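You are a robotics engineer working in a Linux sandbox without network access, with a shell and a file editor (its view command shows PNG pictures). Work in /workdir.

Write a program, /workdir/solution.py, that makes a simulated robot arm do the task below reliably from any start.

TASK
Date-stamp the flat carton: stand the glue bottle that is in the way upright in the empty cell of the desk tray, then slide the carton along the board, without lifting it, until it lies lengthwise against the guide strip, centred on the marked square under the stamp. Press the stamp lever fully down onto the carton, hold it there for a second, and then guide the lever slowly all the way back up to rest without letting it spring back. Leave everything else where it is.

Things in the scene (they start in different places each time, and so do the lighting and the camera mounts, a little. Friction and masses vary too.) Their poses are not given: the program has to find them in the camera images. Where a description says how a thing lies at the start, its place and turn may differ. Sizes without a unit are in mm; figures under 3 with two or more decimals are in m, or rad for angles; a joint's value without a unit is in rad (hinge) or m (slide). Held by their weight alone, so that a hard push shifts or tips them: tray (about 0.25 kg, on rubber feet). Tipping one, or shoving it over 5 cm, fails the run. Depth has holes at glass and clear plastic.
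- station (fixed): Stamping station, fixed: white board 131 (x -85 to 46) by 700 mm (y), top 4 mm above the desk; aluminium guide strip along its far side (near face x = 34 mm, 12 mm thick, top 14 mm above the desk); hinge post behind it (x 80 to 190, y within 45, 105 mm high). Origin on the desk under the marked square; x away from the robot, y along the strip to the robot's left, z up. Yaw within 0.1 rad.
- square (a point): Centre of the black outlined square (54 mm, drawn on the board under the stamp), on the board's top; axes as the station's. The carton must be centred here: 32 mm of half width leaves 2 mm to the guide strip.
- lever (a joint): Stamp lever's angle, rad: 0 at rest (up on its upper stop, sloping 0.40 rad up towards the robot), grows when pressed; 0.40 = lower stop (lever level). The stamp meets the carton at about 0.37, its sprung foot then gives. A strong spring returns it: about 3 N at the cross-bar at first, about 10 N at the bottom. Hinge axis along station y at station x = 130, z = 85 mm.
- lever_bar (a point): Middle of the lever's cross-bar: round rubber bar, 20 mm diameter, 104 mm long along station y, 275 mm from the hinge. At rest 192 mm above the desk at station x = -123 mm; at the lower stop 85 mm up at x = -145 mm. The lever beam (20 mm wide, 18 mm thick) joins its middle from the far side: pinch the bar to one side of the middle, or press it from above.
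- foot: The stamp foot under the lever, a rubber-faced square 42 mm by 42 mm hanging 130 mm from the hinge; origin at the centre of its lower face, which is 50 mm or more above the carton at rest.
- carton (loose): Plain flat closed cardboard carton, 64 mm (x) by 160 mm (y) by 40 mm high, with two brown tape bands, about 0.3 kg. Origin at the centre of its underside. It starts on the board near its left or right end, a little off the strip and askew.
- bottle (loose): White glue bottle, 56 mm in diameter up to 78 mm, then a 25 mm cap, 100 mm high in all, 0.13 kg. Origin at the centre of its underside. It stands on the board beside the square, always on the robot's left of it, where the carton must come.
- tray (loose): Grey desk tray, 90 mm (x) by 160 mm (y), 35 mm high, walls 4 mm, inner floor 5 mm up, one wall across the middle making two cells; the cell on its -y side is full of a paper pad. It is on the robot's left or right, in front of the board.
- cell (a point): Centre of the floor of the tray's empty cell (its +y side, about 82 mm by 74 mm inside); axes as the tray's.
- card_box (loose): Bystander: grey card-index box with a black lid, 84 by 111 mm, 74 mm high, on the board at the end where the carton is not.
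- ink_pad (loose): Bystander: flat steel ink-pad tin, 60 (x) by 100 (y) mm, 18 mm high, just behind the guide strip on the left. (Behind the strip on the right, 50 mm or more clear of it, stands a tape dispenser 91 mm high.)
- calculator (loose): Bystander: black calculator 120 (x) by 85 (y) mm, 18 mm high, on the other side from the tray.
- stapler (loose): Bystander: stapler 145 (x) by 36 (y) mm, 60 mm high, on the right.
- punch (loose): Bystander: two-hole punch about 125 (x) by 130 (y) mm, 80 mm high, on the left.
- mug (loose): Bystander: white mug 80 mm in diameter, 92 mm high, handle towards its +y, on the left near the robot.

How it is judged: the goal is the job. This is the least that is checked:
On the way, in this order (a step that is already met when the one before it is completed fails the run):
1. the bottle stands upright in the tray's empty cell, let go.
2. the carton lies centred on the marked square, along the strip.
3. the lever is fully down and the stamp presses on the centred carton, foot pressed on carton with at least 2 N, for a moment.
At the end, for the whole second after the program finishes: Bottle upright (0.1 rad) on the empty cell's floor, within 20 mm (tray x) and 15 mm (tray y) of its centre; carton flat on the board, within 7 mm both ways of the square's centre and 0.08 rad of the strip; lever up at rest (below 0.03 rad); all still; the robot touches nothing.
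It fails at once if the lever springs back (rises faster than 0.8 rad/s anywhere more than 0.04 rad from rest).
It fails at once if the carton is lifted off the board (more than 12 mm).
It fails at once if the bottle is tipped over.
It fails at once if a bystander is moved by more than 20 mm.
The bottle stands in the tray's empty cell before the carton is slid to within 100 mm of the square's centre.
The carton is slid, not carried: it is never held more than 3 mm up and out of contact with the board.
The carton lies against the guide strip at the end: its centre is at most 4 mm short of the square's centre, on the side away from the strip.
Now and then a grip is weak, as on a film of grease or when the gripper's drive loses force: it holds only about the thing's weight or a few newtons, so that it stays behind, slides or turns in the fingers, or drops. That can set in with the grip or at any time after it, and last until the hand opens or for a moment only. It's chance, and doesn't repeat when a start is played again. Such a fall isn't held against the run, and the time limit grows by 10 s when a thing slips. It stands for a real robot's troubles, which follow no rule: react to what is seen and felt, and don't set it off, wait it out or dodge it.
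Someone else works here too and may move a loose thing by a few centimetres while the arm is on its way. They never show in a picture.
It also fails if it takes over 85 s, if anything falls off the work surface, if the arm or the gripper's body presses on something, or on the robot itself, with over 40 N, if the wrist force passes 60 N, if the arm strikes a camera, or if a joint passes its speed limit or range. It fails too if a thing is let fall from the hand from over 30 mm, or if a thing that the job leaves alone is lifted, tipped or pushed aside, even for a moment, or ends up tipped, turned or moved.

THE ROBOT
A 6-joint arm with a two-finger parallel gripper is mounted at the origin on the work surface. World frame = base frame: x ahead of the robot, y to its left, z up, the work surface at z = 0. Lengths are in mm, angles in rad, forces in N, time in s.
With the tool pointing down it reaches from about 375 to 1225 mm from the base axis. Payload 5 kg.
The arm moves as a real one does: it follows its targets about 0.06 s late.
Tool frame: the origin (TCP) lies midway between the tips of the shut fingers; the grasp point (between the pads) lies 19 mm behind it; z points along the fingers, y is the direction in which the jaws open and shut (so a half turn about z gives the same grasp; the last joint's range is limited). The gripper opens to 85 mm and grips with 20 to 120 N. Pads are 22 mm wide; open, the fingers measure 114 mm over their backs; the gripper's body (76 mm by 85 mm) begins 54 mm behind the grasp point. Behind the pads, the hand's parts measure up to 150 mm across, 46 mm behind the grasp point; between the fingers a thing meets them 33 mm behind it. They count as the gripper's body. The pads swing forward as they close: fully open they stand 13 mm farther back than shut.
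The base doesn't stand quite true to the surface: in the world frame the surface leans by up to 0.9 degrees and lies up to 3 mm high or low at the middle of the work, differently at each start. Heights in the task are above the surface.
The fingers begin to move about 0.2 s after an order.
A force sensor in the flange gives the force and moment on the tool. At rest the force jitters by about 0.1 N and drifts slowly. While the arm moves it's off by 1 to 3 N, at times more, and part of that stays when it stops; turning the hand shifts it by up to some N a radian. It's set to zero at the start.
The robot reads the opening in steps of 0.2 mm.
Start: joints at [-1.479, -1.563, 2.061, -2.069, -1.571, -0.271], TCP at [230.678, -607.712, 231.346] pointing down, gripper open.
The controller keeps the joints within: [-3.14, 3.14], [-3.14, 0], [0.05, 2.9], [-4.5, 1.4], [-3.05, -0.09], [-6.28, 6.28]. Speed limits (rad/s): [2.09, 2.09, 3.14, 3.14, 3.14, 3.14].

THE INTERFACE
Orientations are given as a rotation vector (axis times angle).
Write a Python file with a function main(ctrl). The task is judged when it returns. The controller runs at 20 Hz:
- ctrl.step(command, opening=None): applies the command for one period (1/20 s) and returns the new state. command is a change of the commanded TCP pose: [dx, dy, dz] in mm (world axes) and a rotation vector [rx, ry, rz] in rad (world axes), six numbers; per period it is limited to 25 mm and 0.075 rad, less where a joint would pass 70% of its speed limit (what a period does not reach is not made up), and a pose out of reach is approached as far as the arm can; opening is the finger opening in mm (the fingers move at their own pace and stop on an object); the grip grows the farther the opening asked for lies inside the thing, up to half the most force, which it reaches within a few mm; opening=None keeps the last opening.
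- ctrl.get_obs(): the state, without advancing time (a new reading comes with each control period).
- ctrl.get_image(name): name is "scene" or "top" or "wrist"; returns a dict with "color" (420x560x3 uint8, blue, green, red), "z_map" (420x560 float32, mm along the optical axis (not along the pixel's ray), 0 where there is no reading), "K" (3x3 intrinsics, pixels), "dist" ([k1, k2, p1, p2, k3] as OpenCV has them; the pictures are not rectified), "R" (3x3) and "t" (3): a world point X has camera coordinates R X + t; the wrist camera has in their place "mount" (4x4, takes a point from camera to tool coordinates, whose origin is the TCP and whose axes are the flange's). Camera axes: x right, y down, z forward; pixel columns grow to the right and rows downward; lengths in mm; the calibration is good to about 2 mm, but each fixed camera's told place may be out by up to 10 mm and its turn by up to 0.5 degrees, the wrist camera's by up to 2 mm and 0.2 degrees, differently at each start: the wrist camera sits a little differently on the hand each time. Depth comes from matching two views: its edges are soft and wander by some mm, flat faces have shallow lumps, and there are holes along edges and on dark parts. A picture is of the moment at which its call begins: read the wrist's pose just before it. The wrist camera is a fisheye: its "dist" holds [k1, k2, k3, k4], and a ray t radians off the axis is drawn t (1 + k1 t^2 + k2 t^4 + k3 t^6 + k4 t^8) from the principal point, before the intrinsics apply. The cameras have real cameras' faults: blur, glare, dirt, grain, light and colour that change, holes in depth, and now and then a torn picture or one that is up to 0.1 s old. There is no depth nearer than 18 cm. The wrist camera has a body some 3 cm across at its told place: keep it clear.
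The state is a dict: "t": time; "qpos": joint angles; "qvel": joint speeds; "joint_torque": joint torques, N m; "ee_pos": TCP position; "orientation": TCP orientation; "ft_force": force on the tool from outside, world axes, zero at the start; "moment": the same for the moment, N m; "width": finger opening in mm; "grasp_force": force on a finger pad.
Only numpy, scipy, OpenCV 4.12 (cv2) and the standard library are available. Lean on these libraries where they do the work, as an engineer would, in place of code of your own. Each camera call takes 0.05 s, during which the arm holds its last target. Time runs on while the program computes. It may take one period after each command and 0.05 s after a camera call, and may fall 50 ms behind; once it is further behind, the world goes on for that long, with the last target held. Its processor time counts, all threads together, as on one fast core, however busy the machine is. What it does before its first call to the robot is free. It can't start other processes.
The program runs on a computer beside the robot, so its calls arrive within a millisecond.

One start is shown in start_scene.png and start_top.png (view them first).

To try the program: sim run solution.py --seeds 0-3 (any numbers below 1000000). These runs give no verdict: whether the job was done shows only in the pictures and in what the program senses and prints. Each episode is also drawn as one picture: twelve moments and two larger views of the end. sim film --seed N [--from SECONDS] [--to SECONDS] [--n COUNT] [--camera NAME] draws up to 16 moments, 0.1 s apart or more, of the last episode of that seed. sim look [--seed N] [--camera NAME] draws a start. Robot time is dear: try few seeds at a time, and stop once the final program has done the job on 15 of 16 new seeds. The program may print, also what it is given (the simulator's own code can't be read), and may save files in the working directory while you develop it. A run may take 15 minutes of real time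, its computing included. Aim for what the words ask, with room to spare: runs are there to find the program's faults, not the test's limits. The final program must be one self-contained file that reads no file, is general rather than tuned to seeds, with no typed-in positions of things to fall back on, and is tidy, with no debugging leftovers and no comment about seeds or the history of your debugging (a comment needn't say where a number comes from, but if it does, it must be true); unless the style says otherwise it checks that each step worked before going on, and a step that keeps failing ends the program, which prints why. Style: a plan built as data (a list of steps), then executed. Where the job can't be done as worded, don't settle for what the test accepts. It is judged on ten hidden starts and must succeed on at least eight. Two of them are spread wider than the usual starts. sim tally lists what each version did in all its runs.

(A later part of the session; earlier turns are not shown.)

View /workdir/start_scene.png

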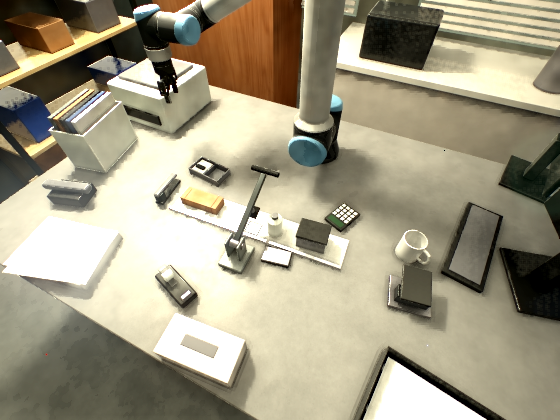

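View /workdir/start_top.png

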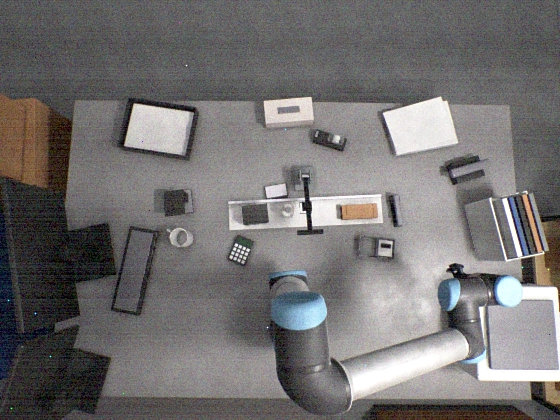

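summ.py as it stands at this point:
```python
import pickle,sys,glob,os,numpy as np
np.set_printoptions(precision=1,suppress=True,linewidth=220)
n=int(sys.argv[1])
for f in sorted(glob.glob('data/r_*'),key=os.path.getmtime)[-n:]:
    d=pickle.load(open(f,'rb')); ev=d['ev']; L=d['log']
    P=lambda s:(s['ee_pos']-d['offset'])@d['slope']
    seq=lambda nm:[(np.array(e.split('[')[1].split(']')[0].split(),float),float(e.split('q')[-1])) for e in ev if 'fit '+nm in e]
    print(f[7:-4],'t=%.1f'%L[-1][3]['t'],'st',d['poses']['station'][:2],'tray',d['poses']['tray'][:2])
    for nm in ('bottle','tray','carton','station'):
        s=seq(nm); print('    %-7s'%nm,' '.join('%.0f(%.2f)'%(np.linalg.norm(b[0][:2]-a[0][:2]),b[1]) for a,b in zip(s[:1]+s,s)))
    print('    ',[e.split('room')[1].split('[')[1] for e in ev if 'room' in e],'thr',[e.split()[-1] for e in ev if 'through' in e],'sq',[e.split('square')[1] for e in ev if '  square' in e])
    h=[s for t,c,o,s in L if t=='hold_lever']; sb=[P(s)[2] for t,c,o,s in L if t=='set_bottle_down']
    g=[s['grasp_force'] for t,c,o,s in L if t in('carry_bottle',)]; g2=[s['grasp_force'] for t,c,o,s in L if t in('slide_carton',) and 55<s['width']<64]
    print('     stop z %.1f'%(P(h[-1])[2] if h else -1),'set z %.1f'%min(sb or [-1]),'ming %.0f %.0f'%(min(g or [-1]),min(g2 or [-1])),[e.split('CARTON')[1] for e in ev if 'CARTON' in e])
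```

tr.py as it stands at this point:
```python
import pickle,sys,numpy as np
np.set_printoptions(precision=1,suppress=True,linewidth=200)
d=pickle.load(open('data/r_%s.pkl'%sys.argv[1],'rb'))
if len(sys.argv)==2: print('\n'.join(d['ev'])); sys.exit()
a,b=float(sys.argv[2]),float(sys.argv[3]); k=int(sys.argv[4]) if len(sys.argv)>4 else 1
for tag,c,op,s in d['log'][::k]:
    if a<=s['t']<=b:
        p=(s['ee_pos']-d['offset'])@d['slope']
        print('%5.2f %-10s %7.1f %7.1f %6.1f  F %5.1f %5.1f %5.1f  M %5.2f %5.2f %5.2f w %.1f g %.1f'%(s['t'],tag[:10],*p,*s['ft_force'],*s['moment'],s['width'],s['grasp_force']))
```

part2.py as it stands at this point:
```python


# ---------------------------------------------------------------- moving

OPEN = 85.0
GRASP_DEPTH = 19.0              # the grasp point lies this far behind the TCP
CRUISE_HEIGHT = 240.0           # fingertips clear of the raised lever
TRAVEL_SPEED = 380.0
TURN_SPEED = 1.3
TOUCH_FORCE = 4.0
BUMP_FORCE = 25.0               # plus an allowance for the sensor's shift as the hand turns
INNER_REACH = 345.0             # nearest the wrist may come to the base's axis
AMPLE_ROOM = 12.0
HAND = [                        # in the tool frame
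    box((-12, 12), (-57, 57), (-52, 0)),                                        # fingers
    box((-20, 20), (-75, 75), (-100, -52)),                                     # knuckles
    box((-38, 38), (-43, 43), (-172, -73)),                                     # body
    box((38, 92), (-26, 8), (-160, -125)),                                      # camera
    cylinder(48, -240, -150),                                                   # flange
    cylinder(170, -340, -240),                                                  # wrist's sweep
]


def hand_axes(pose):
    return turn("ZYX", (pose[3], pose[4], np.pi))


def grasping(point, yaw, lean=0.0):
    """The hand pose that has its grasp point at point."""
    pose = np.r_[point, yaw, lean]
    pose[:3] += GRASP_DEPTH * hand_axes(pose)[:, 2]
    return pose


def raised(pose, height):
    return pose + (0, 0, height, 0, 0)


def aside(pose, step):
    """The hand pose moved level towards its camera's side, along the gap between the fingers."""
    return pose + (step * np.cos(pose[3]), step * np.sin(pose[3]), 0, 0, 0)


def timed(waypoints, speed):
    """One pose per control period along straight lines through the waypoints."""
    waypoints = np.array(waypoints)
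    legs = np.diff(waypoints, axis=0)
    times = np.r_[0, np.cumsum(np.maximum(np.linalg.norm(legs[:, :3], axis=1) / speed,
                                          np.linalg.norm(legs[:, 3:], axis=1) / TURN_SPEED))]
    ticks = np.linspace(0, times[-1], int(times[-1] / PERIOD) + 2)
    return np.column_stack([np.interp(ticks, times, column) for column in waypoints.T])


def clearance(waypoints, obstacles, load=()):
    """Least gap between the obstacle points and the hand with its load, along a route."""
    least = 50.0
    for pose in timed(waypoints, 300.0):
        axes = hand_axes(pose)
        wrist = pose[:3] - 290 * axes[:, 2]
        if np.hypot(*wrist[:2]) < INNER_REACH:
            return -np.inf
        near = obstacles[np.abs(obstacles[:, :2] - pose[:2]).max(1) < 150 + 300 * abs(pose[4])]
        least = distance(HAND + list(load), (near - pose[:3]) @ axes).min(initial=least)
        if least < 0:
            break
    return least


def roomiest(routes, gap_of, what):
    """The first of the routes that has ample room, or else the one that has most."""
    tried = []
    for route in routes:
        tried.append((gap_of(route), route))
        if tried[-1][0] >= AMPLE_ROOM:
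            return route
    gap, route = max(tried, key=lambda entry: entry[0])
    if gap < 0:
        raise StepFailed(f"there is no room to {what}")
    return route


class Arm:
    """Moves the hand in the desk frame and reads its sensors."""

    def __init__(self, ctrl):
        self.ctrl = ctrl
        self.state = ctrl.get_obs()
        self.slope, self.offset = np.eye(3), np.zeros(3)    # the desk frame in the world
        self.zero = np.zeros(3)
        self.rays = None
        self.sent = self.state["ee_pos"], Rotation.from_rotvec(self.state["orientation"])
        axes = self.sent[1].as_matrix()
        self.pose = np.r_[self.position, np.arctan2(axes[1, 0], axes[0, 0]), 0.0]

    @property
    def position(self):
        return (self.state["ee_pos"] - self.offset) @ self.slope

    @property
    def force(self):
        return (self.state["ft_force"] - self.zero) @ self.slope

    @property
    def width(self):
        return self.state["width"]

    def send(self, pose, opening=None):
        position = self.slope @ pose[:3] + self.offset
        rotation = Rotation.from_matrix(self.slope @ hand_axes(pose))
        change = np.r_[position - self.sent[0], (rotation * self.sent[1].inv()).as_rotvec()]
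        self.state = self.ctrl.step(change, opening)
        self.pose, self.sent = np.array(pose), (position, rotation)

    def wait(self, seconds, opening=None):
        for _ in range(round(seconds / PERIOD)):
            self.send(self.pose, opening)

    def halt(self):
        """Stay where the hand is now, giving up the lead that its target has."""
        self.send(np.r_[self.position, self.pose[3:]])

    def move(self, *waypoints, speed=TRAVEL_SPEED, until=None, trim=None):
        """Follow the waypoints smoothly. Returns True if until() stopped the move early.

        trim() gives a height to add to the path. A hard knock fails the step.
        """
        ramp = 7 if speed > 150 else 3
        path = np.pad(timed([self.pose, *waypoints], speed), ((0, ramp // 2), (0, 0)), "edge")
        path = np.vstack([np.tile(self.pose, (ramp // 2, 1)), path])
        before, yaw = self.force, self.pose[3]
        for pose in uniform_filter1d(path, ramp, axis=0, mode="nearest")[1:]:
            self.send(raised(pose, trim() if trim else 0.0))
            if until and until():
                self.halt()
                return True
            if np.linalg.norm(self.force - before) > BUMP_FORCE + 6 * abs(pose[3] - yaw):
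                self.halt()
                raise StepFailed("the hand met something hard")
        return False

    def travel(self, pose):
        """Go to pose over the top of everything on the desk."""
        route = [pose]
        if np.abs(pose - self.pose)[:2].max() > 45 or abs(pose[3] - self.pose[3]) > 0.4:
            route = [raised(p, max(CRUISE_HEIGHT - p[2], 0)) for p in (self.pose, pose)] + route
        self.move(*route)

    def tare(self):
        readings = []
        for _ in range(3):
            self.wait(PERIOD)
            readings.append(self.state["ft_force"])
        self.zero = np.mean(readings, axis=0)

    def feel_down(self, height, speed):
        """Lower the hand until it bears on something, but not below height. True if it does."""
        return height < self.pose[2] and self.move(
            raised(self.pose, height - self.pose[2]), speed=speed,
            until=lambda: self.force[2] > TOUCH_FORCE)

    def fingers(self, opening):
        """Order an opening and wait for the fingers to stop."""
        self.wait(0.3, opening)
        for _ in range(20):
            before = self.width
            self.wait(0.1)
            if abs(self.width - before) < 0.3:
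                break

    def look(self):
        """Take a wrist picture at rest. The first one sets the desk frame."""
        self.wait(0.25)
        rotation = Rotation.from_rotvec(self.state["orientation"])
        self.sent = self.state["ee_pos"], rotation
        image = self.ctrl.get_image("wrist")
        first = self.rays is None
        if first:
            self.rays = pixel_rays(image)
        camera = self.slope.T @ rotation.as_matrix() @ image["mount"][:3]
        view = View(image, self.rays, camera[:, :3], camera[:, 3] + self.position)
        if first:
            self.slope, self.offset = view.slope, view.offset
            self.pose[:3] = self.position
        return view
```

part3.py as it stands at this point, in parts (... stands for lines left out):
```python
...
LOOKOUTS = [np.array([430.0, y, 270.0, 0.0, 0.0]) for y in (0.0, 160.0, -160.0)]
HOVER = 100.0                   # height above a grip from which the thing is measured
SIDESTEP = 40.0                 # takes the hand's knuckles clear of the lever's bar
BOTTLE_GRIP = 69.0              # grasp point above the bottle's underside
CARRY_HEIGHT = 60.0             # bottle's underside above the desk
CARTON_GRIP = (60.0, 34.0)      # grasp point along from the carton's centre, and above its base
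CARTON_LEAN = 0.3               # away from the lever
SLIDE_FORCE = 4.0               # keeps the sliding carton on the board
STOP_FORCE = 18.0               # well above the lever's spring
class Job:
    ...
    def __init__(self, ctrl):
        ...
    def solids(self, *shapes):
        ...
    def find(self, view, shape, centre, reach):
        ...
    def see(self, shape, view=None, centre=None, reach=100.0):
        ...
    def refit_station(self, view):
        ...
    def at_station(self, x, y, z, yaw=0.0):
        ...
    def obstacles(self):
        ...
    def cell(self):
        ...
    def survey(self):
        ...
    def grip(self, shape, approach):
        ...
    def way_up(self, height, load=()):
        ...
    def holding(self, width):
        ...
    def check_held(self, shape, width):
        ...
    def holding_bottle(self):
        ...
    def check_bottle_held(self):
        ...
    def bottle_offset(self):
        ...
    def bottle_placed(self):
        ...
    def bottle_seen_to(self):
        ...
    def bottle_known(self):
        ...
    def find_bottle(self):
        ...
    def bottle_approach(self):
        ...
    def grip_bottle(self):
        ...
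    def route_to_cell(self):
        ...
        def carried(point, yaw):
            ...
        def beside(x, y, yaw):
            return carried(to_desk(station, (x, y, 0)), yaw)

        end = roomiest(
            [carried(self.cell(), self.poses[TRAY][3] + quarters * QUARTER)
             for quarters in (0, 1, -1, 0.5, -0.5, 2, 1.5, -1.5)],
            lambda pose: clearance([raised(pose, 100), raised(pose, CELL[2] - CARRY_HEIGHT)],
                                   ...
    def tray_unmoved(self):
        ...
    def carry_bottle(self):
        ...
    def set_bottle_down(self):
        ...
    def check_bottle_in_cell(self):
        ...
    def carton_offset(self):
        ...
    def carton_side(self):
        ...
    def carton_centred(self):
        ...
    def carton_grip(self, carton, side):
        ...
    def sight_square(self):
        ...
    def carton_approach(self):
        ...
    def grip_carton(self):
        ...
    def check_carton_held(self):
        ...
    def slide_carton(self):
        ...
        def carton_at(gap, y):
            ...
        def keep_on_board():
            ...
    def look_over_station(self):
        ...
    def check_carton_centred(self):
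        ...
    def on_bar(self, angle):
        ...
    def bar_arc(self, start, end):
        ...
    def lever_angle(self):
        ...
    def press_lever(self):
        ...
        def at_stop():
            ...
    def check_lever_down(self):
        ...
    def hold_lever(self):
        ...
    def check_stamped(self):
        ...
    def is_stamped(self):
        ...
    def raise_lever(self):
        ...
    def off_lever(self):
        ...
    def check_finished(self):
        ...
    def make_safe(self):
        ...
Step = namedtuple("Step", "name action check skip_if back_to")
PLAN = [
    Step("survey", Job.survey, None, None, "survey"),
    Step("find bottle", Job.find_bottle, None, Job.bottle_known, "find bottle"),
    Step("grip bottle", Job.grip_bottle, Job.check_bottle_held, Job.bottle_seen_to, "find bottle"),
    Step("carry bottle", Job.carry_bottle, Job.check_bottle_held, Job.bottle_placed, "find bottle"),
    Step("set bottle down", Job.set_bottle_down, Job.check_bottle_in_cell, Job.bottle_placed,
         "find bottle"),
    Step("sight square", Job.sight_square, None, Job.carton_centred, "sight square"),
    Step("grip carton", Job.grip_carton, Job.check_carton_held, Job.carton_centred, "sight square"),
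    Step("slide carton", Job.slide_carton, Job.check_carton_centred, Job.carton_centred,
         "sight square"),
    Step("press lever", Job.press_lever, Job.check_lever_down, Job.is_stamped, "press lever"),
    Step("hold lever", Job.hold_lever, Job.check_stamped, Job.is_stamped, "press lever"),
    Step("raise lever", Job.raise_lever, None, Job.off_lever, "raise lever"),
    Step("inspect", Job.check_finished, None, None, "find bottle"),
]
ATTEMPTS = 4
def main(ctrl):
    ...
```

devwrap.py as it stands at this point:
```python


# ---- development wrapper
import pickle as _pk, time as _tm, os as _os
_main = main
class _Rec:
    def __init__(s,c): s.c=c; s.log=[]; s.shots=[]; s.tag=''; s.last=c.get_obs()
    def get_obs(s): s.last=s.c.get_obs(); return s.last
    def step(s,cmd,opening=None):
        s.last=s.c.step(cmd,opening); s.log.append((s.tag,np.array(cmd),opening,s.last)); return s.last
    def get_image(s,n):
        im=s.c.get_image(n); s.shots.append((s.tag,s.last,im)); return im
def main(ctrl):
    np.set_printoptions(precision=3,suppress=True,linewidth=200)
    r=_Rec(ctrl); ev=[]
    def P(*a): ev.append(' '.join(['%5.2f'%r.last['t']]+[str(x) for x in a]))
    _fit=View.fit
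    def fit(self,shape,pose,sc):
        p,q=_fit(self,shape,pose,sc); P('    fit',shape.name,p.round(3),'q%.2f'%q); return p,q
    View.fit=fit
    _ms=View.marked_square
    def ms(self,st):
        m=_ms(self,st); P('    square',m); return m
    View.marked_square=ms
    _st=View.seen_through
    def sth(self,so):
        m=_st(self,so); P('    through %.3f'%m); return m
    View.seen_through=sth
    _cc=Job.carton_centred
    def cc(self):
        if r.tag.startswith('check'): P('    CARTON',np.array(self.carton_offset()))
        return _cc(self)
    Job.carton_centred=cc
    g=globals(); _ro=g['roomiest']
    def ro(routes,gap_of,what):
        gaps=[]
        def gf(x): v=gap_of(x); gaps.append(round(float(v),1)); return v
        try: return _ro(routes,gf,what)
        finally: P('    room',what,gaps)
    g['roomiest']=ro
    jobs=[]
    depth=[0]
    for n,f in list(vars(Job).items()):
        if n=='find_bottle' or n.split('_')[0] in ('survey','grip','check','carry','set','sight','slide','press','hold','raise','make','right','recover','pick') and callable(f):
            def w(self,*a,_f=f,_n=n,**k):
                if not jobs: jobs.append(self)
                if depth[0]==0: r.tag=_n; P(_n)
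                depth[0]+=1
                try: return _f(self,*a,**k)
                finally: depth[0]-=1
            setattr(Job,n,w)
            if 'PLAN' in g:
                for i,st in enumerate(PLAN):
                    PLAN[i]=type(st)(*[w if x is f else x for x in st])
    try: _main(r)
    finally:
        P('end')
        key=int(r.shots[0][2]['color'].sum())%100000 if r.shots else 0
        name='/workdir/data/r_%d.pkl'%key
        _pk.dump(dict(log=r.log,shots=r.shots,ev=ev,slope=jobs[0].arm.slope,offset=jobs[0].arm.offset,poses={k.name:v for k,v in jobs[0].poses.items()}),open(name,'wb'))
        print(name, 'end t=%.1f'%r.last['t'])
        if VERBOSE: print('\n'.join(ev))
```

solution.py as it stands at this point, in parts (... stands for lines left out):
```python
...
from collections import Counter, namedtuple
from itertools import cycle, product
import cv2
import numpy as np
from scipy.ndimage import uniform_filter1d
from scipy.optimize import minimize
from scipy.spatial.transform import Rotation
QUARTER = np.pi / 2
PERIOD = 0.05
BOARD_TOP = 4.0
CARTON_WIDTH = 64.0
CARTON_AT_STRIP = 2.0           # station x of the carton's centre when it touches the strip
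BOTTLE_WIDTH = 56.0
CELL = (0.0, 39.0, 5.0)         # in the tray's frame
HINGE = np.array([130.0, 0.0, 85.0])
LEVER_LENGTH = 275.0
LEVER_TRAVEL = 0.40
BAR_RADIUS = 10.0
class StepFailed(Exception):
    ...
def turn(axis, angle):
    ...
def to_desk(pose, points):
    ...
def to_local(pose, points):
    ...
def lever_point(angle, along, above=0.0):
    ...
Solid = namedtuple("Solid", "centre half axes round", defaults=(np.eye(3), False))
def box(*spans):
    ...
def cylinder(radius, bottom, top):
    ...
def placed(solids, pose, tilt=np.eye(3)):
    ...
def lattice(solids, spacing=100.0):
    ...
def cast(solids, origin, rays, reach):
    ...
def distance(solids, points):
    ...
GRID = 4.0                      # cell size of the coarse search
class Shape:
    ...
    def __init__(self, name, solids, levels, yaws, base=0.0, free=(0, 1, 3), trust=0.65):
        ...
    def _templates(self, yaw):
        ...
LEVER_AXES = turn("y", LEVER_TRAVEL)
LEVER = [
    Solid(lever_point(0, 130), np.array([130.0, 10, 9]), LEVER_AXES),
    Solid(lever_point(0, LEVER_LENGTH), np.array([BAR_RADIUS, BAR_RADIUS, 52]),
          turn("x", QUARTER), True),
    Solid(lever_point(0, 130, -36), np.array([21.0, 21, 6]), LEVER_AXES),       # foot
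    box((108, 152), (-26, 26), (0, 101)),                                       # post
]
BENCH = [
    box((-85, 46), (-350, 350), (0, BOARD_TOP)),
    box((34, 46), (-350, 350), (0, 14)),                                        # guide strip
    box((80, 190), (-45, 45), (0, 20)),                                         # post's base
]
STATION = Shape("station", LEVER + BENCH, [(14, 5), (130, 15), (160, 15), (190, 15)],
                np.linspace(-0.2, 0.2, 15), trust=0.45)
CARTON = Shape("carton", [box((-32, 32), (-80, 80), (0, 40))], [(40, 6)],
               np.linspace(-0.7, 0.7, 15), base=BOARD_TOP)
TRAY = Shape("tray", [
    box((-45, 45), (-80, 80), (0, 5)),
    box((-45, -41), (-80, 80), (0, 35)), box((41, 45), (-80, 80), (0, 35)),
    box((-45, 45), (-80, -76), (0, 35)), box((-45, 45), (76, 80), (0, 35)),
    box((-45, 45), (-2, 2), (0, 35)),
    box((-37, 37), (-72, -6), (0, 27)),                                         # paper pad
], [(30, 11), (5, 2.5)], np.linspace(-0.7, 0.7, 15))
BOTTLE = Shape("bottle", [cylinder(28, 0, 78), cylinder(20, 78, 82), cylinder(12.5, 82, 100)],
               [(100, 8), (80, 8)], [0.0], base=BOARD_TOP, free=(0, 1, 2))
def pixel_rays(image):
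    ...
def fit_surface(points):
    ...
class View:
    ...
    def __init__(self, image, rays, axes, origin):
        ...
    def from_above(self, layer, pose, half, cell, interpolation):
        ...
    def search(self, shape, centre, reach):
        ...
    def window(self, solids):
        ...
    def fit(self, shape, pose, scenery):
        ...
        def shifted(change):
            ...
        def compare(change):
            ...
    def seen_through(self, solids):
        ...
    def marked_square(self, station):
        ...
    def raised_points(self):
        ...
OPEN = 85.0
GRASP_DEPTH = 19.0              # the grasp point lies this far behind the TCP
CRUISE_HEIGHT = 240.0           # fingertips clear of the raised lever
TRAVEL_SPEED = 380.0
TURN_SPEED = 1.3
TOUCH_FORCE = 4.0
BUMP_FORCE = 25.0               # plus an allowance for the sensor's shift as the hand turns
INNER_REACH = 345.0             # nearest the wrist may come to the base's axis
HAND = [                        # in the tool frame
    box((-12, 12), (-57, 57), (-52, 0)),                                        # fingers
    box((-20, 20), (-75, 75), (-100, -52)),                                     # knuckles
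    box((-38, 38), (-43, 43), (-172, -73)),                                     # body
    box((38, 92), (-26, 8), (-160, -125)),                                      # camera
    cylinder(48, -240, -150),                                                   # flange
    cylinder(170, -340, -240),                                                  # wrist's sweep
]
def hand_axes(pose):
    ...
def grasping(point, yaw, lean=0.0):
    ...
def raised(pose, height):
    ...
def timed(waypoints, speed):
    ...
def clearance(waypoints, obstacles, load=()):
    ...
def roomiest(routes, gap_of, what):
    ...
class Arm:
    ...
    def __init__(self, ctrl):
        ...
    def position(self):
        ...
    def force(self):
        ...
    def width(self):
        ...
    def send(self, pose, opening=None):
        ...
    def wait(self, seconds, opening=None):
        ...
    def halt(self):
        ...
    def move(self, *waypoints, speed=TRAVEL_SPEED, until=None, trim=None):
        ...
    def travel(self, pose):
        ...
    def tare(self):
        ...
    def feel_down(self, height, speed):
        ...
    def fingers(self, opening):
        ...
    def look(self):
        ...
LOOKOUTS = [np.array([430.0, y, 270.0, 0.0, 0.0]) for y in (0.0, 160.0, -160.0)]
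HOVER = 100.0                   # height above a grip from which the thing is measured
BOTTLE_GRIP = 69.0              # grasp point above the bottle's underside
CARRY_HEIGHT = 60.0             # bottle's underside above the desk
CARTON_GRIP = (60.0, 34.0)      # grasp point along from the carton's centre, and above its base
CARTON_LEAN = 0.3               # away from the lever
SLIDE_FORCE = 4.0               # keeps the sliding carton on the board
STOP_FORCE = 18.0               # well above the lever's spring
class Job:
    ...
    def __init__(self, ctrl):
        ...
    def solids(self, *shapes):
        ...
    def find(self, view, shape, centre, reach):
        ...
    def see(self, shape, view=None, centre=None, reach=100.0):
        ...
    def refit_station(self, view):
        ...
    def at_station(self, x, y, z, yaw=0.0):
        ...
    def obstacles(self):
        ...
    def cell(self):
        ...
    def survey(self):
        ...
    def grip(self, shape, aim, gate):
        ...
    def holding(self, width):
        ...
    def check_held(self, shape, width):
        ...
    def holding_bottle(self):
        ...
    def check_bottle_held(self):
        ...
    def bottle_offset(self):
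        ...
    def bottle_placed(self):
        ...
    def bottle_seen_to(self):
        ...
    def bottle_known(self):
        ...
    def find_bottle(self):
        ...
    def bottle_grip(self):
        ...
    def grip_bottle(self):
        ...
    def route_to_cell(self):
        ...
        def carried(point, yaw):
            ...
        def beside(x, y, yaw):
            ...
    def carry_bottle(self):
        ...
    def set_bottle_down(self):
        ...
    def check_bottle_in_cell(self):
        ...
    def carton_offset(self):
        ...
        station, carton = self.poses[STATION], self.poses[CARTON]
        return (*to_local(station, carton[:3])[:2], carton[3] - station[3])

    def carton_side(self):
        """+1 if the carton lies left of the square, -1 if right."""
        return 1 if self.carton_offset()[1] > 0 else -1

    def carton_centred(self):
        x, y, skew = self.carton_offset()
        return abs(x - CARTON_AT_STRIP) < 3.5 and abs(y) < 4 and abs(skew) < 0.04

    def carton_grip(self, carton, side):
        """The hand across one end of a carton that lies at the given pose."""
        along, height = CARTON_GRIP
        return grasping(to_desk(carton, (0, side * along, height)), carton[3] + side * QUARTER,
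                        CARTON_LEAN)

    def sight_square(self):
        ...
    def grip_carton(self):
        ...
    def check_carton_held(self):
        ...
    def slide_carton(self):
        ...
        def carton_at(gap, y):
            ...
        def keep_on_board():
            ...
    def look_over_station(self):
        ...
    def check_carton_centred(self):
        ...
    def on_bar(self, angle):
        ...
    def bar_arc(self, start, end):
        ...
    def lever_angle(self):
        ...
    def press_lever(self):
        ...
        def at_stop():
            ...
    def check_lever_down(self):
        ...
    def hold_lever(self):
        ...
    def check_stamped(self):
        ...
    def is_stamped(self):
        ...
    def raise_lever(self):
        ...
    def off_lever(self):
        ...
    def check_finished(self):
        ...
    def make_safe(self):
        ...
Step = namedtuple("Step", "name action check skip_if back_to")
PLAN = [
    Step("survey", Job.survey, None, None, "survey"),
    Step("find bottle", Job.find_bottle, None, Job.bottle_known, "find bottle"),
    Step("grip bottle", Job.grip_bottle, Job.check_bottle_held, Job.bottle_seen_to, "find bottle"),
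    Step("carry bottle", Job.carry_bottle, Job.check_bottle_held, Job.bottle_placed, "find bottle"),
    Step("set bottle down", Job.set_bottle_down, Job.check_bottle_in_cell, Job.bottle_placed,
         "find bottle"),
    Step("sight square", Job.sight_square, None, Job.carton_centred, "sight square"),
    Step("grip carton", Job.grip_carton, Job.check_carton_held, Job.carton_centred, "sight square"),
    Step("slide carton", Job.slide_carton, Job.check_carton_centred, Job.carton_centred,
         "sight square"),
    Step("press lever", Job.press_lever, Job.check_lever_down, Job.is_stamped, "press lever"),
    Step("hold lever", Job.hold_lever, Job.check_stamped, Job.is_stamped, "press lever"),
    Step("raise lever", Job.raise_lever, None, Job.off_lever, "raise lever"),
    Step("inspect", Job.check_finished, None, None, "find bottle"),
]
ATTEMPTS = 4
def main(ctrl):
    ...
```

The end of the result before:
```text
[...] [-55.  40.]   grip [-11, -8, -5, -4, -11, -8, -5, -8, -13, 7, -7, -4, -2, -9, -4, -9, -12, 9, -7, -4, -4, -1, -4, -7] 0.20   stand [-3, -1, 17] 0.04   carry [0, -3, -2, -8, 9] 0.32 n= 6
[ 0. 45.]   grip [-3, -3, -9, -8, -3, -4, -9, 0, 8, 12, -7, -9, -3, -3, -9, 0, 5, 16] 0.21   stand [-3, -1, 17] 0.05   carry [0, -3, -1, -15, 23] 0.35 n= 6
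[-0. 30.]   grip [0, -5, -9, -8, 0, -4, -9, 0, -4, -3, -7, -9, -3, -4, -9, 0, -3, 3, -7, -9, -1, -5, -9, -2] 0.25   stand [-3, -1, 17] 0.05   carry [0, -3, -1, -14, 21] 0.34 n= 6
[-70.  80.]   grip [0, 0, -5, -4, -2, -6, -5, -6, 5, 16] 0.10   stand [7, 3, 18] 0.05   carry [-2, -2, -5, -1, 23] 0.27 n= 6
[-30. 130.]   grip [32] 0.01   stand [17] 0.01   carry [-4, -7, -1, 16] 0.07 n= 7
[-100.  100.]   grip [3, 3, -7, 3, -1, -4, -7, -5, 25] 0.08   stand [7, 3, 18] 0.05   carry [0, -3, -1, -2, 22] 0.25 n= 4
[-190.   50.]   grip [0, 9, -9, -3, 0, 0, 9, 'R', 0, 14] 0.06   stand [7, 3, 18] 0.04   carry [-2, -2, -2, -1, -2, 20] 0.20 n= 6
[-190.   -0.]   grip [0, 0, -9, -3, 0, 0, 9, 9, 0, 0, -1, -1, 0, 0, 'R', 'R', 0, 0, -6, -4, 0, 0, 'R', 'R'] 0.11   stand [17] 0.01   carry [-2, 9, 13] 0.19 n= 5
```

```bash
cd /workdir; sed -i 's/AMPLE_ROOM = 12.0/AMPLE_ROOM = 9.0/' part2.py; sed -i 's/clearance(\[raised(pose, 100), raised(pose, CELL/clearance([raised(pose, 130), raised(pose, CELL/' part3.py; sh build.sh; time sim run dev.py --seeds 8-15 | grep -v drawn; python3 summ.py 8
```

```text
seed 8: ran (46.35 s, 0.3 s of it while the program computed)
  peaks (forces smoothed over 0.04 s; joint_speed as a share of its limit): {'wrist_N': 24.88, 'joint_speed': 0.47}; upsets: ['tray was moved 16 mm at 11.8 s']
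  printed:
    Done after 45.0 s.
    /workdir/data/r_77907.pkl end t=45.0
seed 9: ran (45.23 s, 0.33 s of it while the program computed)
  peaks (forces smoothed over 0.04 s; joint_speed as a share of its limit): {'wrist_N': 23.51, 'joint_speed': 0.45}; upsets: ['tray was moved 22 mm at 10.9 s']
  printed:
    Done after 43.8 s.
    /workdir/data/r_81057.pkl end t=43.8
seed 10: ran (44.59 s, 0.34 s of it while the program computed)
  peaks (forces smoothed over 0.04 s; joint_speed as a share of its limit): {'wrist_N': 26.0, 'joint_speed': 0.56}
  printed:
    Done after 43.2 s.
    /workdir/data/r_6235.pkl end t=43.2
seed 11: ran (45.0 s, 0.3 s of it while the program computed)
  peaks (forces smoothed over 0.04 s; joint_speed as a share of its limit): {'wrist_N': 22.35, 'joint_speed': 0.49}
  printed:
    Done after 43.6 s.
    /workdir/data/r_62231.pkl end t=43.6
seed 12: ran (50.04 s, 0.39 s of it while the program computed)
  peaks (forces smoothed over 0.04 s; joint_speed as a share of its limit): {'wrist_N': 26.99, 'joint_speed': 0.58}
  printed:
    43.7 s: 'inspect' failed: the carton lies at (1.1, -4.1) mm and 0.003 rad from the square
    Done after 48.7 s.
    /workdir/data/r_70670.pkl end t=48.7
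seed 13: ran (45.44 s, 0.34 s of it while the program computed)
  peaks (forces smoothed over 0.04 s; joint_speed as a share of its limit): {'wrist_N': 25.85, 'joint_speed': 0.56}; upsets: ['tray was moved 32 mm at 10.8 s']
  printed:
    Done after 44.1 s.
    /workdir/data/r_90204.pkl end t=44.1
seed 14: ran (42.32 s, 0.27 s of it while the program computed)
  peaks (forces smoothed over 0.04 s; joint_speed as a share of its limit): {'wrist_N': 25.81, 'joint_speed': 0.58}
  printed:
    Done after 40.9 s.
    /workdir/data/r_65278.pkl end t=40.9
seed 15: ran (45.98 s, 0.33 s of it while the program computed)
  peaks (forces smoothed over 0.04 s; joint_speed as a share of its limit): {'wrist_N': 22.7, 'joint_speed': 0.45}
  printed:
    Done after 44.6 s.
    /workdir/data/r_45074.pkl end t=44.6
8 run
62231 t=43.6 st [536.5 -95.8] tray [ 349.3 -358.2]
    bottle  0(0.89) 2(0.93) 350(0.94)
    tray    0(0.91) 1(0.79) 0(0.80) 1(0.79)
    carton  0(0.96) 3(0.97) 1(0.97) 240(0.89) 2(0.92)
    station 0(0.66) 2(0.92) 3(0.78) 0(0.78)
     ['16.4]', '16.2]', '20.0]', '-1.3, -3.6, -7.5, 16.2]'] thr ['0.019', '0.016', '0.038', '0.056'] sq [' [1. 0.]']
     stop z 92.8 set z 53.0 ming 63 64 [' [ 2.064 -1.689 -0.001]', ' [ 0.946 -1.125  0.005]']
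6235 t=43.2 st [583.1 -25.1] tray [ 326.5 -316.3]
    bottle  0(0.89) 2(0.93) 427(0.91)
    tray    0(0.94) 2(0.78) 0(0.80) 0(0.78)
    carton  0(0.97) 4(0.96) 1(0.97) 223(0.91) 1(0.92)
    station 0(0.63) 3(0.91) 3(0.78) 1(0.77)
     ['31.7]', '29.8]', '20.0]', '-9.1, -8.6, -6.3, 19.2]'] thr ['0.020', '0.008', '0.058', '0.017'] sq [' [0.5 0.5]']
     stop z 93.3 set z 54.2 ming 63 63 [' [0.842 0.269 0.016]', ' [-0.905  0.929  0.003]']
81057 t=43.8 st [580.1  20.9] tray [ 400.3 -215.7]
    bottle  0(0.87) 1(0.94) 342(0.92)
    tray    0(0.91) 22(0.77) 0(0.80) 0(0.80) 1(0.81)
    carton  0(0.97) 2(0.97) 2(0.98) 240(0.90) 1(0.93)
    station 0(0.64) 1(0.92) 2(0.80) 1(0.79)
     ['36.2]', '36.3]', '20.0]', '-0.8, -10.7, -9.0, 20.0]', '20.0]', '25.0]'] thr ['0.018', '0.009', '0.042', '0.041'] sq [' [0.5 0. ]']
     stop z 93.7 set z 54.6 ming 63 65 [' [ 2.045 -0.695 -0.008]', ' [ 0.138 -1.106 -0.009]']
77907 t=45.0 st [584.1 -37. ] tray [ 394.4 -358. ]
    bottle  0(0.88) 1(0.96) 377(0.93)
    tray    0(0.90) 17(0.81) 0(0.79) 0(0.80) 0(0.79)
    carton  0(0.95) 2(0.96) 1(0.98) 226(0.88) 1(0.93)
    station 0(0.66) 2(0.93) 2(0.80) 1(0.79)
     ['0.6, 16.5]', '0.7, 15.0]', '20.0]', '-5.2, -3.2, -4.5, 16.2]', '20.0]', '25.0]'] thr ['0.028', '0.008', '0.043', '0.018'] sq [' [ 0.5 -0.5]']
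     stop z 93.9 set z 54.1 ming 63 64 [' [ 2.465 -1.846  0.018]', ' [ 0.216 -1.844  0.004]']
65278 t=40.9 st [ 599.5 -116. ] tray [366.2 215.6]
    bottle  0(0.90) 2(0.93) 364(0.90)
    tray    0(0.86) 1(0.79) 0(0.79) 0(0.81)
    carton  0(0.97) 2(0.96) 1(0.98) 229(0.91) 1(0.93)
    station 0(0.64) 2(0.93) 2(0.79) 0(0.78)
     ['19.9]', '20.8]', '20.0]', '16.0]'] thr ['0.029', '0.006', '0.037', '0.019'] sq [' [1. 0.]']
     stop z 93.9 set z 56.3 ming 63 64 [' [ 1.531 -0.018 -0.004]', ' [ 0.82  -0.199 -0.   ]']
90204 t=44.1 st [586.5 -21.7] tray [ 367.3 -369.7]
    bottle  0(0.88) 1(0.93) 461(0.93)
    tray    0(0.93) 32(0.82) 0(0.79) 0(0.80) 1(0.80)
    carton  0(0.97) 1(0.97) 1(0.98) 187(0.93) 1(0.91)
    station 0(0.63) 1(0.92) 1(0.78) 1(0.79)
     ['37.6]', '39.0]', '20.0]', '-2.8, -1.2, -2.2, 20.0]', '20.0]', '25.0]'] thr ['0.019', '0.011', '0.036', '0.055'] sq [' [0.5 0.5]']
     stop z 91.7 set z 53.6 ming 63 63 [' [ 1.372 -0.241  0.006]', ' [-0.016 -1.284  0.006]']
70670 t=48.7 st [519.1 155.7] tray [ 503.2 -323. ]
    bottle  0(0.86) 1(0.95) 543(0.88)
    tray    0(0.90) 1(0.79) 0(0.80) 0(0.80)
    carton  0(0.97) 1(0.96) 2(0.97) 224(0.91) 2(0.92) 1(0.94) 1(0.90)
    station 0(0.68) 0(0.92) 1(0.77) 1(0.77) 1(0.93) 2(0.78)
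     ['40.6]', '40.3]', '20.0]', '-3.5, -3.7, -1.9, -inf, 26.6]'] thr ['0.038', '0.013', '0.031', '0.044'] sq [' [0.5 0. ]', ' None']
     stop z 91.8 set z 54.7 ming 63 25 [' [ 1.656 -2.612 -0.   ]', ' [ 1.121 -4.079  0.003]', ' [ 1.377 -3.291  0.003]']
45074 t=44.6 st [585.4 118.5] tray [ 339.3 -293.6]
    bottle  0(0.81) 2(0.93) 508(0.93)
    tray    0(0.92) 0(0.81) 0(0.81) 0(0.78)
    carton  0(0.95) 2(0.96) 1(0.97) 225(0.88) 2(0.93)
    station 0(0.66) 2(0.92) 2(0.78) 1(0.78)
     ['15.2]', '14.8]', '20.0]', '-7.6, -5.0, -8.1, 16.0]'] thr ['0.023', '0.010', '0.065', '0.008'] sq [' [ 0.  -0.5]']
     stop z 92.9 set z 54.6 ming 63 64 [' [ 1.344 -1.703  0.028]', ' [ 0.225 -1.957  0.011]']

real	1m24.151s
user	0m0.027s
sys	0m0.015s
```

```bash
cd /workdir; python3 - <<'E'
s=open('part3.py').read()
s=s.replace('''    def carton_centred(self):
        x, y, skew = self.carton_offset()
        return abs(x - CARTON_AT_STRIP) < 3.5 and abs(y) < 4 and abs(skew) < 0.04
''','''    def carton_centred(self):
        """A little more is allowed after stamping, as the foot drags the carton slightly."""
        error = np.abs(np.subtract(self.carton_offset(), (CARTON_AT_STRIP, 0, 0)))
        return np.all(error < ((4.5, 5.0, 0.06) if self.stamped else (3.0, 3.5, 0.04)))
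''')
open('part3.py','w').write(s)
s=open('devwrap.py').read()
s=s.replace('''    def step(s,cmd,opening=None):
''','''    def step(s,cmd,opening=None):
        if INJECT and s.tag==INJECT[0] and not getattr(s,'done',0):
            s.n=getattr(s,'n',0)+1
            if s.n==INJECT[1]: opening=INJECT[2]
            if s.n==INJECT[1]+5: opening=0.0; s.done=1
''')
open('devwrap.py','w').write(s)
E
cat > build.sh <<'E'
cat part1.py part2.py part3.py > solution.py; cat solution.py devwrap.py > dev.py; echo VERBOSE=${1:-False} >> dev.py; echo "INJECT=${2:-None}" >> dev.py
E
sh build.sh False "('carry_bottle',42,57.5)"; sim run dev.py --seeds 16-17 | grep -v drawn; sh build.sh False "('carry_bottle',2,57.5)"; sim run dev.py --seeds 18 | grep -v drawn;  python3 summ.py 3
```

```text
seed 16: ran (63.43 s, 0.48 s of it while the program computed)
  peaks (forces smoothed over 0.04 s; joint_speed as a share of its limit): {'wrist_N': 26.68, 'joint_speed': 0.54}; upsets: ['tray was moved 20 mm at 29.0 s']
  printed:
    10.0 s: 'carry bottle' failed: the bottle is not in the hand (opening 37 mm)
    18.9 s: 'carry bottle' failed: the bottle is not in the hand (opening 36 mm)
    Done after 62.0 s.
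    /workdir/data/r_63984.pkl end t=62.0
seed 17: ran (54.3 s, 0.3 s of it while the program computed)
  peaks (forces smoothed over 0.04 s; joint_speed as a share of its limit): {'wrist_N': 23.01, 'joint_speed': 0.49}
  printed:
    9.9 s: 'carry bottle' failed: the bottle is not in the hand (opening 37 mm)
    Done after 53.0 s.
    /workdir/data/r_47839.pkl end t=53.0
2 run
seed 18: ran (52.97 s, 0.37 s of it while the program computed)
  peaks (forces smoothed over 0.04 s; joint_speed as a share of its limit): {'wrist_N': 23.96, 'joint_speed': 0.46}; upsets: ['tray was moved 35 mm at 18.3 s']
  printed:
    7.9 s: 'carry bottle' failed: the bottle is not in the hand (opening 37 mm)
    Done after 51.6 s.
    /workdir/data/r_82756.pkl end t=51.6
1 run
47839 t=53.0 st [563.2 -68. ] tray [ 376.  -315.7]
    bottle  0(0.90) 2(0.96) 196(0.91) 2(0.93) 344(0.95)
    tray    0(0.93) 0(0.80) 0(0.81) 1(0.79)
    carton  0(0.95) 2(0.95) 2(0.97) 230(0.93) 1(0.93)
    station 0(0.67) 1(0.93) 2(0.80) 0(0.80)
     ['31.9]', '33.2]', '20.0]', '-9.2, -13.1, -1.2, 16.0]', '41.5]', '42.5]', '20.0]', '-0.1, -15.5, -3.4, 19.7]'] thr ['0.047', '0.034', '0.010', '0.013', '0.027'] sq [' [ 0.  -0.5]']
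     stop z 91.6 set z 53.6 ming 0 64 [' [ 1.609 -1.609  0.008]', ' [ 0.9   -1.184  0.005]']
63984 t=62.0 st [565.8  33.8] tray [ 393.3 -302.3]
    bottle  0(0.92) 1(0.93) 196(0.88) 2(0.95) 15(0.91) 2(0.93) 422(0.93)
    tray    0(0.92) 20(0.80) 0(0.79) 0(0.80) 0(0.80)
    carton  0(0.97) 3(0.97) 0(0.96) 226(0.91) 1(0.93)
    station 0(0.63) 2(0.91) 3(0.78) 0(0.77)
     ['35.3]', '34.1]', '20.0]', '-11.1, -13.4, -5.4, 13.3]', '34.4]', '33.3]', '20.0]', '-10.0, -10.8, -14.9, 10.9]', '32.8]', '31.2]', '20.0]', '-6.2, -14.0, -12.3, 8.8, 20.1]', '20.0]', '25.0]'] thr ['0.040', '0.046', '0.028', '0.013', '0.050', '0.056'] sq [' [0.5 0.5]']
     stop z 91.9 set z 57.8 ming 0 64 [' [ 1.322 -0.728  0.012]', ' [0.766 0.405 0.002]']
82756 t=51.6 st [553.  -16.4] tray [ 360.3 -321.4]
    bottle  0(0.91) 1(0.93) 10(0.91) 1(0.94) 379(0.95)
    tray    0(0.93) 34(0.83) 0(0.79) 0(0.80) 0(0.81)
    carton  0(0.97) 2(0.97) 3(0.98) 219(0.88) 1(0.92)
    station 0(0.65) 1(0.93) 2(0.78) 1(0.79)
     ['17.1]', '16.5]', '20.0]', '-3.8, -3.3, -7.8, 16.0]', '12.4]', '12.0]', '20.0]', '-8.9, -3.9, -8.4, 16.0]', '20.0]', '25.0]'] thr ['0.037', '0.024', '0.004', '0.047', '0.052'] sq [' [ 0.5 -0.5]']
     stop z 91.7 set z 53.8 ming 0 64 [' [ 1.8   -2.027 -0.009]', ' [ 0.13  -1.886 -0.004]']
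```

```bash
cd /workdir; python3 tr.py 63984 | sed -n 10,50p; python3 tr.py 63984 16.6 21; sim film --seed 16 --from 17.5 --to 20.5 --n 12 --camera wrist
```

```text
 5.55     through 0.040
 7.30 check_bottle_held
 7.30 carry_bottle
 7.30     room stand the bottle in the cell [20.0]
 7.30     room carry the bottle [-11.1, -13.4, -5.4, 13.3]
10.03 make_safe
12.23 find_bottle
12.83     fit bottle [374.748 156.733   0.302   0.   ] q0.88
12.83 grip_bottle
12.83     room grip the bottle [34.4]
14.88     fit bottle [374.377 155.205   0.251   0.   ] q0.95
14.88     room grip the bottle [33.3]
15.83     through 0.046
17.53 check_bottle_held
17.53 carry_bottle
17.53     room stand the bottle in the cell [20.0]
17.53     room carry the bottle [-10.0, -10.8, -14.9, 10.9]
18.88 make_safe
21.08 find_bottle
21.68     fit bottle [388.499 159.996   0.283   0.   ] q0.91
21.68 grip_bottle
21.68     room grip the bottle [32.8]
23.43     fit bottle [389.138 158.473  -0.107   0.   ] q0.93
23.43     room grip the bottle [31.2]
24.38     through 0.028
26.13 check_bottle_held
26.13 carry_bottle
26.13     room stand the bottle in the cell [20.0]
26.13     room carry the bottle [-6.2, -14.0, -12.3, 8.8, 20.1]
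30.27     fit tray [ 393.187 -301.993    0.      -0.088] q0.80
30.27     room stand the bottle in the cell [20.0]
30.27     room carry the bottle [25.0]
30.97     fit tray [ 393.296 -301.878    0.      -0.086] q0.79
30.97 check_bottle_held
30.97 set_bottle_down
31.82     fit tray [ 393.326 -301.839    0.      -0.089] q0.80
36.27 check_bottle_in_cell
36.52     fit bottle [ 397.842 -262.954    4.577    0.   ] q0.93
36.52     fit tray [ 393.31  -302.266    0.      -0.085] q0.80
36.52 sight_square
38.47     fit carton [ 530.614 -190.009    4.       0.119] q0.97
16.63 grip_bottl   374.4   155.2   68.3  F   1.7   8.6   0.1  M  0.39 -0.07  0.21 w 85.0 g 0.0
16.68 grip_bottl   374.4   155.2   65.3  F   1.0   7.8   0.4  M  0.36 -0.08  0.20 w 85.0 g 0.0
16.73 grip_bottl   374.4   155.2   62.3  F   1.2   7.7  -0.1  M  0.37 -0.06  0.19 w 85.0 g 0.0
16.78 grip_bottl   374.4   155.2   59.3  F   1.3   8.2   0.1  M  0.38 -0.06  0.18 w 85.0 g 0.0
16.83 grip_bottl   374.4   155.2   56.3  F   1.0   7.9   1.4  M  0.37 -0.08  0.20 w 85.0 g 0.0
16.88 grip_bottl   374.3   155.2   53.5  F   1.3   7.3  -0.4  M  0.37 -0.07  0.18 w 85.0 g 0.0
16.93 grip_bottl   374.3   155.2   51.4  F   0.9   8.2  -0.7  M  0.38 -0.06  0.20 w 85.0 g 0.0
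16.98 grip_bottl   374.2   155.2   50.4  F   0.8   8.4  -0.4  M  0.38 -0.04  0.20 w 85.0 g 0.0
17.03 grip_bottl   374.2   155.2   50.1  F   1.0   8.4  -0.0  M  0.37 -0.07  0.19 w 85.0 g 0.0
17.08 grip_bottl   374.3   155.2   50.2  F   1.2   8.6   0.0  M  0.38 -0.05  0.19 w 85.0 g 0.0
17.13 grip_bottl   374.4   155.2   50.2  F   1.0   8.5  -0.0  M  0.37 -0.07  0.20 w 85.0 g 0.0
17.18 grip_bottl   374.4   155.2   50.3  F   0.9   8.4   0.1  M  0.39 -0.07  0.20 w 79.4 g 0.0
17.23 grip_bottl   374.4   155.2   50.3  F   1.2   8.3   0.1  M  0.38 -0.04  0.19 w 72.7 g 0.0
17.28 grip_bottl   374.4   155.2   50.3  F   1.1   8.5  -0.1  M  0.38 -0.06  0.22 w 65.9 g 0.0
17.33 grip_bottl   374.4   155.2   50.3  F   1.0   8.3  -0.0  M  0.42 -0.05  0.21 w 58.5 g 0.0
17.38 grip_bottl   374.9   155.2   50.7  F   0.4   8.9  10.3  M  0.60  0.53  0.20 w 54.0 g 62.1
17.43 grip_bottl   375.0   155.2   50.7  F   0.7   8.7   9.2  M  0.45  0.27  0.20 w 54.0 g 62.0
17.48 grip_bottl   374.9   155.2   50.7  F   0.5   8.9   9.1  M  0.47  0.31  0.20 w 54.0 g 62.0
17.53 grip_bottl   375.0   155.2   50.7  F   0.5   8.9   8.9  M  0.47  0.29  0.19 w 54.0 g 62.0
17.58 carry_bott   374.8   155.2   50.9  F   1.3   8.5  -2.4  M  0.36 -0.09  0.19 w 54.0 g 63.2
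17.63 carry_bott   374.2   155.2   52.0  F   1.2   8.6  -3.1  M  0.38 -0.02  0.20 w 54.0 g 63.3
17.68 carry_bott   374.0   155.2   54.9  F   1.5   8.7  -3.0  M  0.38 -0.05  0.19 w 54.0 g 63.3
17.73 carry_bott   374.0   155.2   59.4  F   2.0   9.2  -3.9  M  0.38 -0.06  0.22 w 54.0 g 63.3
17.78 carry_bott   374.0   155.2   65.6  F   1.7   9.1  -2.6  M  0.36 -0.05  0.20 w 54.0 g 63.3
17.83 carry_bott   374.0   155.2   73.2  F   1.8   8.7  -2.2  M  0.37 -0.07  0.20 w 54.0 g 63.3
17.88 carry_bott   374.1   155.2   81.6  F   1.6   8.1  -2.2  M  0.37 -0.08  0.18 w 54.0 g 63.3
17.93 carry_bott   374.3   155.2   90.0  F   1.8   7.3  -0.3  M  0.38 -0.06  0.21 w 54.0 g 63.3
17.98 carry_bott   374.5   155.2   97.2  F   0.7   7.5  -0.6  M  0.37 -0.09  0.19 w 54.0 g 63.2
18.03 carry_bott   374.7   155.2  102.8  F   0.4   8.7  -0.5  M  0.38 -0.10  0.19 w 54.0 g 63.2
18.08 carry_bott   374.8   155.2  106.8  F  -0.0   7.5  -1.0  M  0.38 -0.09  0.19 w 54.0 g 63.2
18.13 carry_bott   374.9   155.2  109.1  F   2.8   7.9  -1.2  M  0.37 -0.09  0.18 w 54.0 g 63.2
18.18 carry_bott   375.0   155.2  110.1  F   2.9   6.6  -1.5  M  0.37 -0.09  0.17 w 54.0 g 63.2
18.23 carry_bott   375.1   155.2  110.2  F   3.7   7.2  -2.7  M  0.35 -0.12  0.18 w 54.0 g 63.2
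18.28 carry_bott   375.1   155.2  110.1  F   3.1   7.2  -2.4  M  0.32 -0.11  0.16 w 54.0 g 63.2
18.33 carry_bott   375.2   155.2  110.0  F   3.4   7.0  -1.1  M  0.35 -0.11  0.15 w 54.0 g 63.2
18.38 carry_bott   375.3   155.2  109.9  F   4.0   7.2  -0.5  M  0.34 -0.14  0.15 w 54.0 g 63.2
18.43 carry_bott   375.5   155.2  109.9  F   3.2   7.8  -0.8  M  0.33 -0.13  0.13 w 54.0 g 63.2
18.48 carry_bott   375.6   155.2  109.9  F   2.5   6.9  -1.5  M  0.32 -0.15  0.12 w 54.0 g 63.2
18.53 carry_bott   375.7   155.2  109.9  F   3.3   6.5  -1.8  M  0.29 -0.14  0.11 w 54.0 g 63.2
18.58 carry_bott   375.9   155.2  109.9  F   4.8   6.3  -1.0  M  0.29 -0.16  0.10 w 54.0 g 63.2
18.63 carry_bott   376.0   155.1  109.9  F   4.8   6.5  -0.4  M  0.30 -0.14  0.11 w 54.7 g 32.2
18.68 carry_bott   376.1   155.2  109.9  F   3.9   6.6  -1.1  M  0.27 -0.17  0.09 w 55.1 g 13.1
18.73 carry_bott   376.3   155.2  109.9  F   3.4   5.4  -1.7  M  0.27 -0.20  0.08 w 55.1 g 8.4
18.78 carry_bott   376.5   155.2  110.0  F   3.6   4.1  -0.5  M  0.25 -0.18  0.09 w 51.1 g 0.0
18.83 carry_bott   376.7   155.2  110.0  F   3.3   4.6  -0.3  M  0.24 -0.20  0.07 w 43.4 g 0.0
18.88 carry_bott   376.8   155.1  110.0  F   3.7   4.0   0.0  M  0.23 -0.20  0.03 w 35.6 g 0.0
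18.93 make_safe    376.7   155.2  110.0  F   3.6   4.8   0.4  M  0.24 -0.16  0.04 w 27.7 g 0.0
18.98 make_safe    376.7   155.2  110.0  F   3.7   5.2  -0.0  M  0.23 -0.18  0.06 w 19.6 g 0.0
19.03 make_safe    376.7   155.2  110.0  F   3.7   5.1  -0.0  M  0.24 -0.16  0.05 w 11.7 g 0.0
19.08 make_safe    376.7   155.2  110.0  F   3.7   5.0   0.0  M  0.23 -0.18  0.05 w 3.6 g 0.0
19.13 make_safe    376.7   155.2  110.1  F   3.8   5.2   0.1  M  0.25 -0.19  0.07 w 0.2 g 0.0
19.18 make_safe    376.7   155.2  110.1  F   3.7   5.1   0.0  M  0.26 -0.17  0.05 w 0.0 g 0.0
19.23 make_safe    376.7   155.2  110.0  F   3.7   5.1   0.0  M  0.24 -0.16  0.05 w 0.0 g 0.0
19.28 make_safe    376.7   155.2  110.0  F   3.5   5.2   0.2  M  0.25 -0.16  0.06 w 0.0 g 0.0
19.33 make_safe    376.7   155.2  110.1  F   3.6   5.1  -0.1  M  0.24 -0.17  0.05 w 0.0 g 0.0
19.38 make_safe    376.7   155.1  110.1  F   3.8   5.0   0.1  M  0.24 -0.16  0.06 w 0.0 g 0.0
19.43 make_safe    376.7   155.2  110.0  F   3.6   5.2   0.0  M  0.23 -0.17  0.05 w 5.9 g 0.0
19.48 make_safe    376.7   155.2  110.0  F   3.6   5.2   0.1  M  0.24 -0.16  0.06 w 13.3 g 0.0
19.53 make_safe    376.7   155.1  110.0  F   3.9   5.1   0.1  M  0.24 -0.16  0.07 w 20.9 g 0.0
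19.58 make_safe    376.7   155.2  110.0  F   3.7   5.1   0.0  M  0.24 -0.17  0.07 w 28.3 g 0.0
19.63 make_safe    376.7   155.2  110.0  F   3.7   5.1   0.0  M  0.25 -0.17  0.06 w 35.8 g 0.0
19.68 make_safe    376.7   155.2  110.1  F   3.6   5.0   0.2  M  0.25 -0.16  0.06 w 43.2 g 0.0
19.73 make_safe    376.7   155.2  110.1  F   3.6   5.2  -0.1  M  0.24 -0.15  0.06 w 50.8 g 0.0
19.78 make_safe    376.7   155.2  110.0  F   3.7   5.1   0.1  M  0.24 -0.17  0.07 w 58.1 g 0.0
19.83 make_safe    376.7   155.2  110.0  F   3.7   5.1  -0.2  M  0.24 -0.17  0.06 w 65.3 g 0.0
19.88 make_safe    376.7   155.2  110.0  F   3.8   5.1   0.2  M  0.23 -0.16  0.04 w 72.4 g 0.0
19.93 make_safe    376.7   155.2  110.0  F   3.8   5.1  -0.0  M  0.25 -0.16  0.06 w 79.0 g 0.0
19.98 make_safe    376.7   155.2  110.0  F   3.8   5.2   0.2  M  0.25 -0.15  0.05 w 84.4 g 0.0
20.03 make_safe    376.7   155.2  110.1  F   3.8   5.1  -0.1  M  0.24 -0.18  0.04 w 85.0 g 0.0
20.08 make_safe    376.7   155.2  110.0  F   4.0   5.1  -0.0  M  0.25 -0.17  0.06 w 85.0 g 0.0
20.13 make_safe    376.7   155.2  110.0  F   3.8   4.9   0.1  M  0.24 -0.17  0.05 w 85.0 g 0.0
20.18 make_safe    376.7   155.2  110.0  F   3.8   5.1   0.2  M  0.23 -0.17  0.05 w 85.0 g 0.0
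20.23 make_safe    376.6   155.2  110.3  F   3.9   4.8  -0.9  M  0.23 -0.19  0.05 w 85.0 g 0.0
20.28 make_safe    376.5   155.2  111.7  F   4.0   4.9  -1.0  M  0.23 -0.18  0.07 w 85.0 g 0.0
20.33 make_safe    376.4   155.2  114.7  F   4.4   4.6  -0.3  M  0.20 -0.18  0.07 w 85.0 g 0.0
20.38 make_safe    376.4   155.1  119.2  F   3.7   4.7  -0.9  M  0.23 -0.20  0.07 w 85.0 g 0.0
20.43 make_safe    376.4   155.2  125.4  F   4.5   5.5  -1.7  M  0.23 -0.18  0.08 w 85.0 g 0.0
20.48 make_safe    376.5   155.2  133.1  F   4.4   5.0  -1.7  M  0.23 -0.19  0.08 w 85.0 g 0.0
20.53 make_safe    376.5   155.2  142.3  F   5.0   4.3  -0.4  M  0.23 -0.18  0.09 w 85.0 g 0.0
20.58 make_safe    376.6   155.2  152.9  F   4.8   3.8   0.4  M  0.25 -0.20  0.09 w 85.0 g 0.0
20.63 make_safe    376.7   155.2  163.8  F   4.1   4.8  -0.2  M  0.19 -0.20  0.07 w 85.0 g 0.0
20.68 make_safe    376.7   155.2  174.8  F   4.1   3.2   1.0  M  0.21 -0.20  0.07 w 85.0 g 0.0
20.73 make_safe    376.8   155.1  185.6  F   4.1   5.2  -0.3  M  0.23 -0.16  0.06 w 85.0 g 0.0
20.78 make_safe    376.8   155.2  196.5  F   4.4   5.9  -0.4  M  0.22 -0.17  0.06 w 85.0 g 0.0
20.83 make_safe    376.8   155.2  207.1  F   3.8   4.4   0.8  M  0.20 -0.18  0.06 w 85.0 g 0.0
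20.88 make_safe    376.9   155.2  216.6  F   5.4   4.9  -0.7  M  0.23 -0.18  0.08 w 85.0 g 0.0
20.93 make_safe    377.0   155.1  224.4  F   4.0   4.1  -0.3  M  0.23 -0.19  0.06 w 85.0 g 0.0
20.98 make_safe    377.0   155.2  230.7  F   4.3   3.6   0.2  M  0.20 -0.19  0.07 w 85.0 g 0.0
picture: /workdir/pics/part_0_16.png
```

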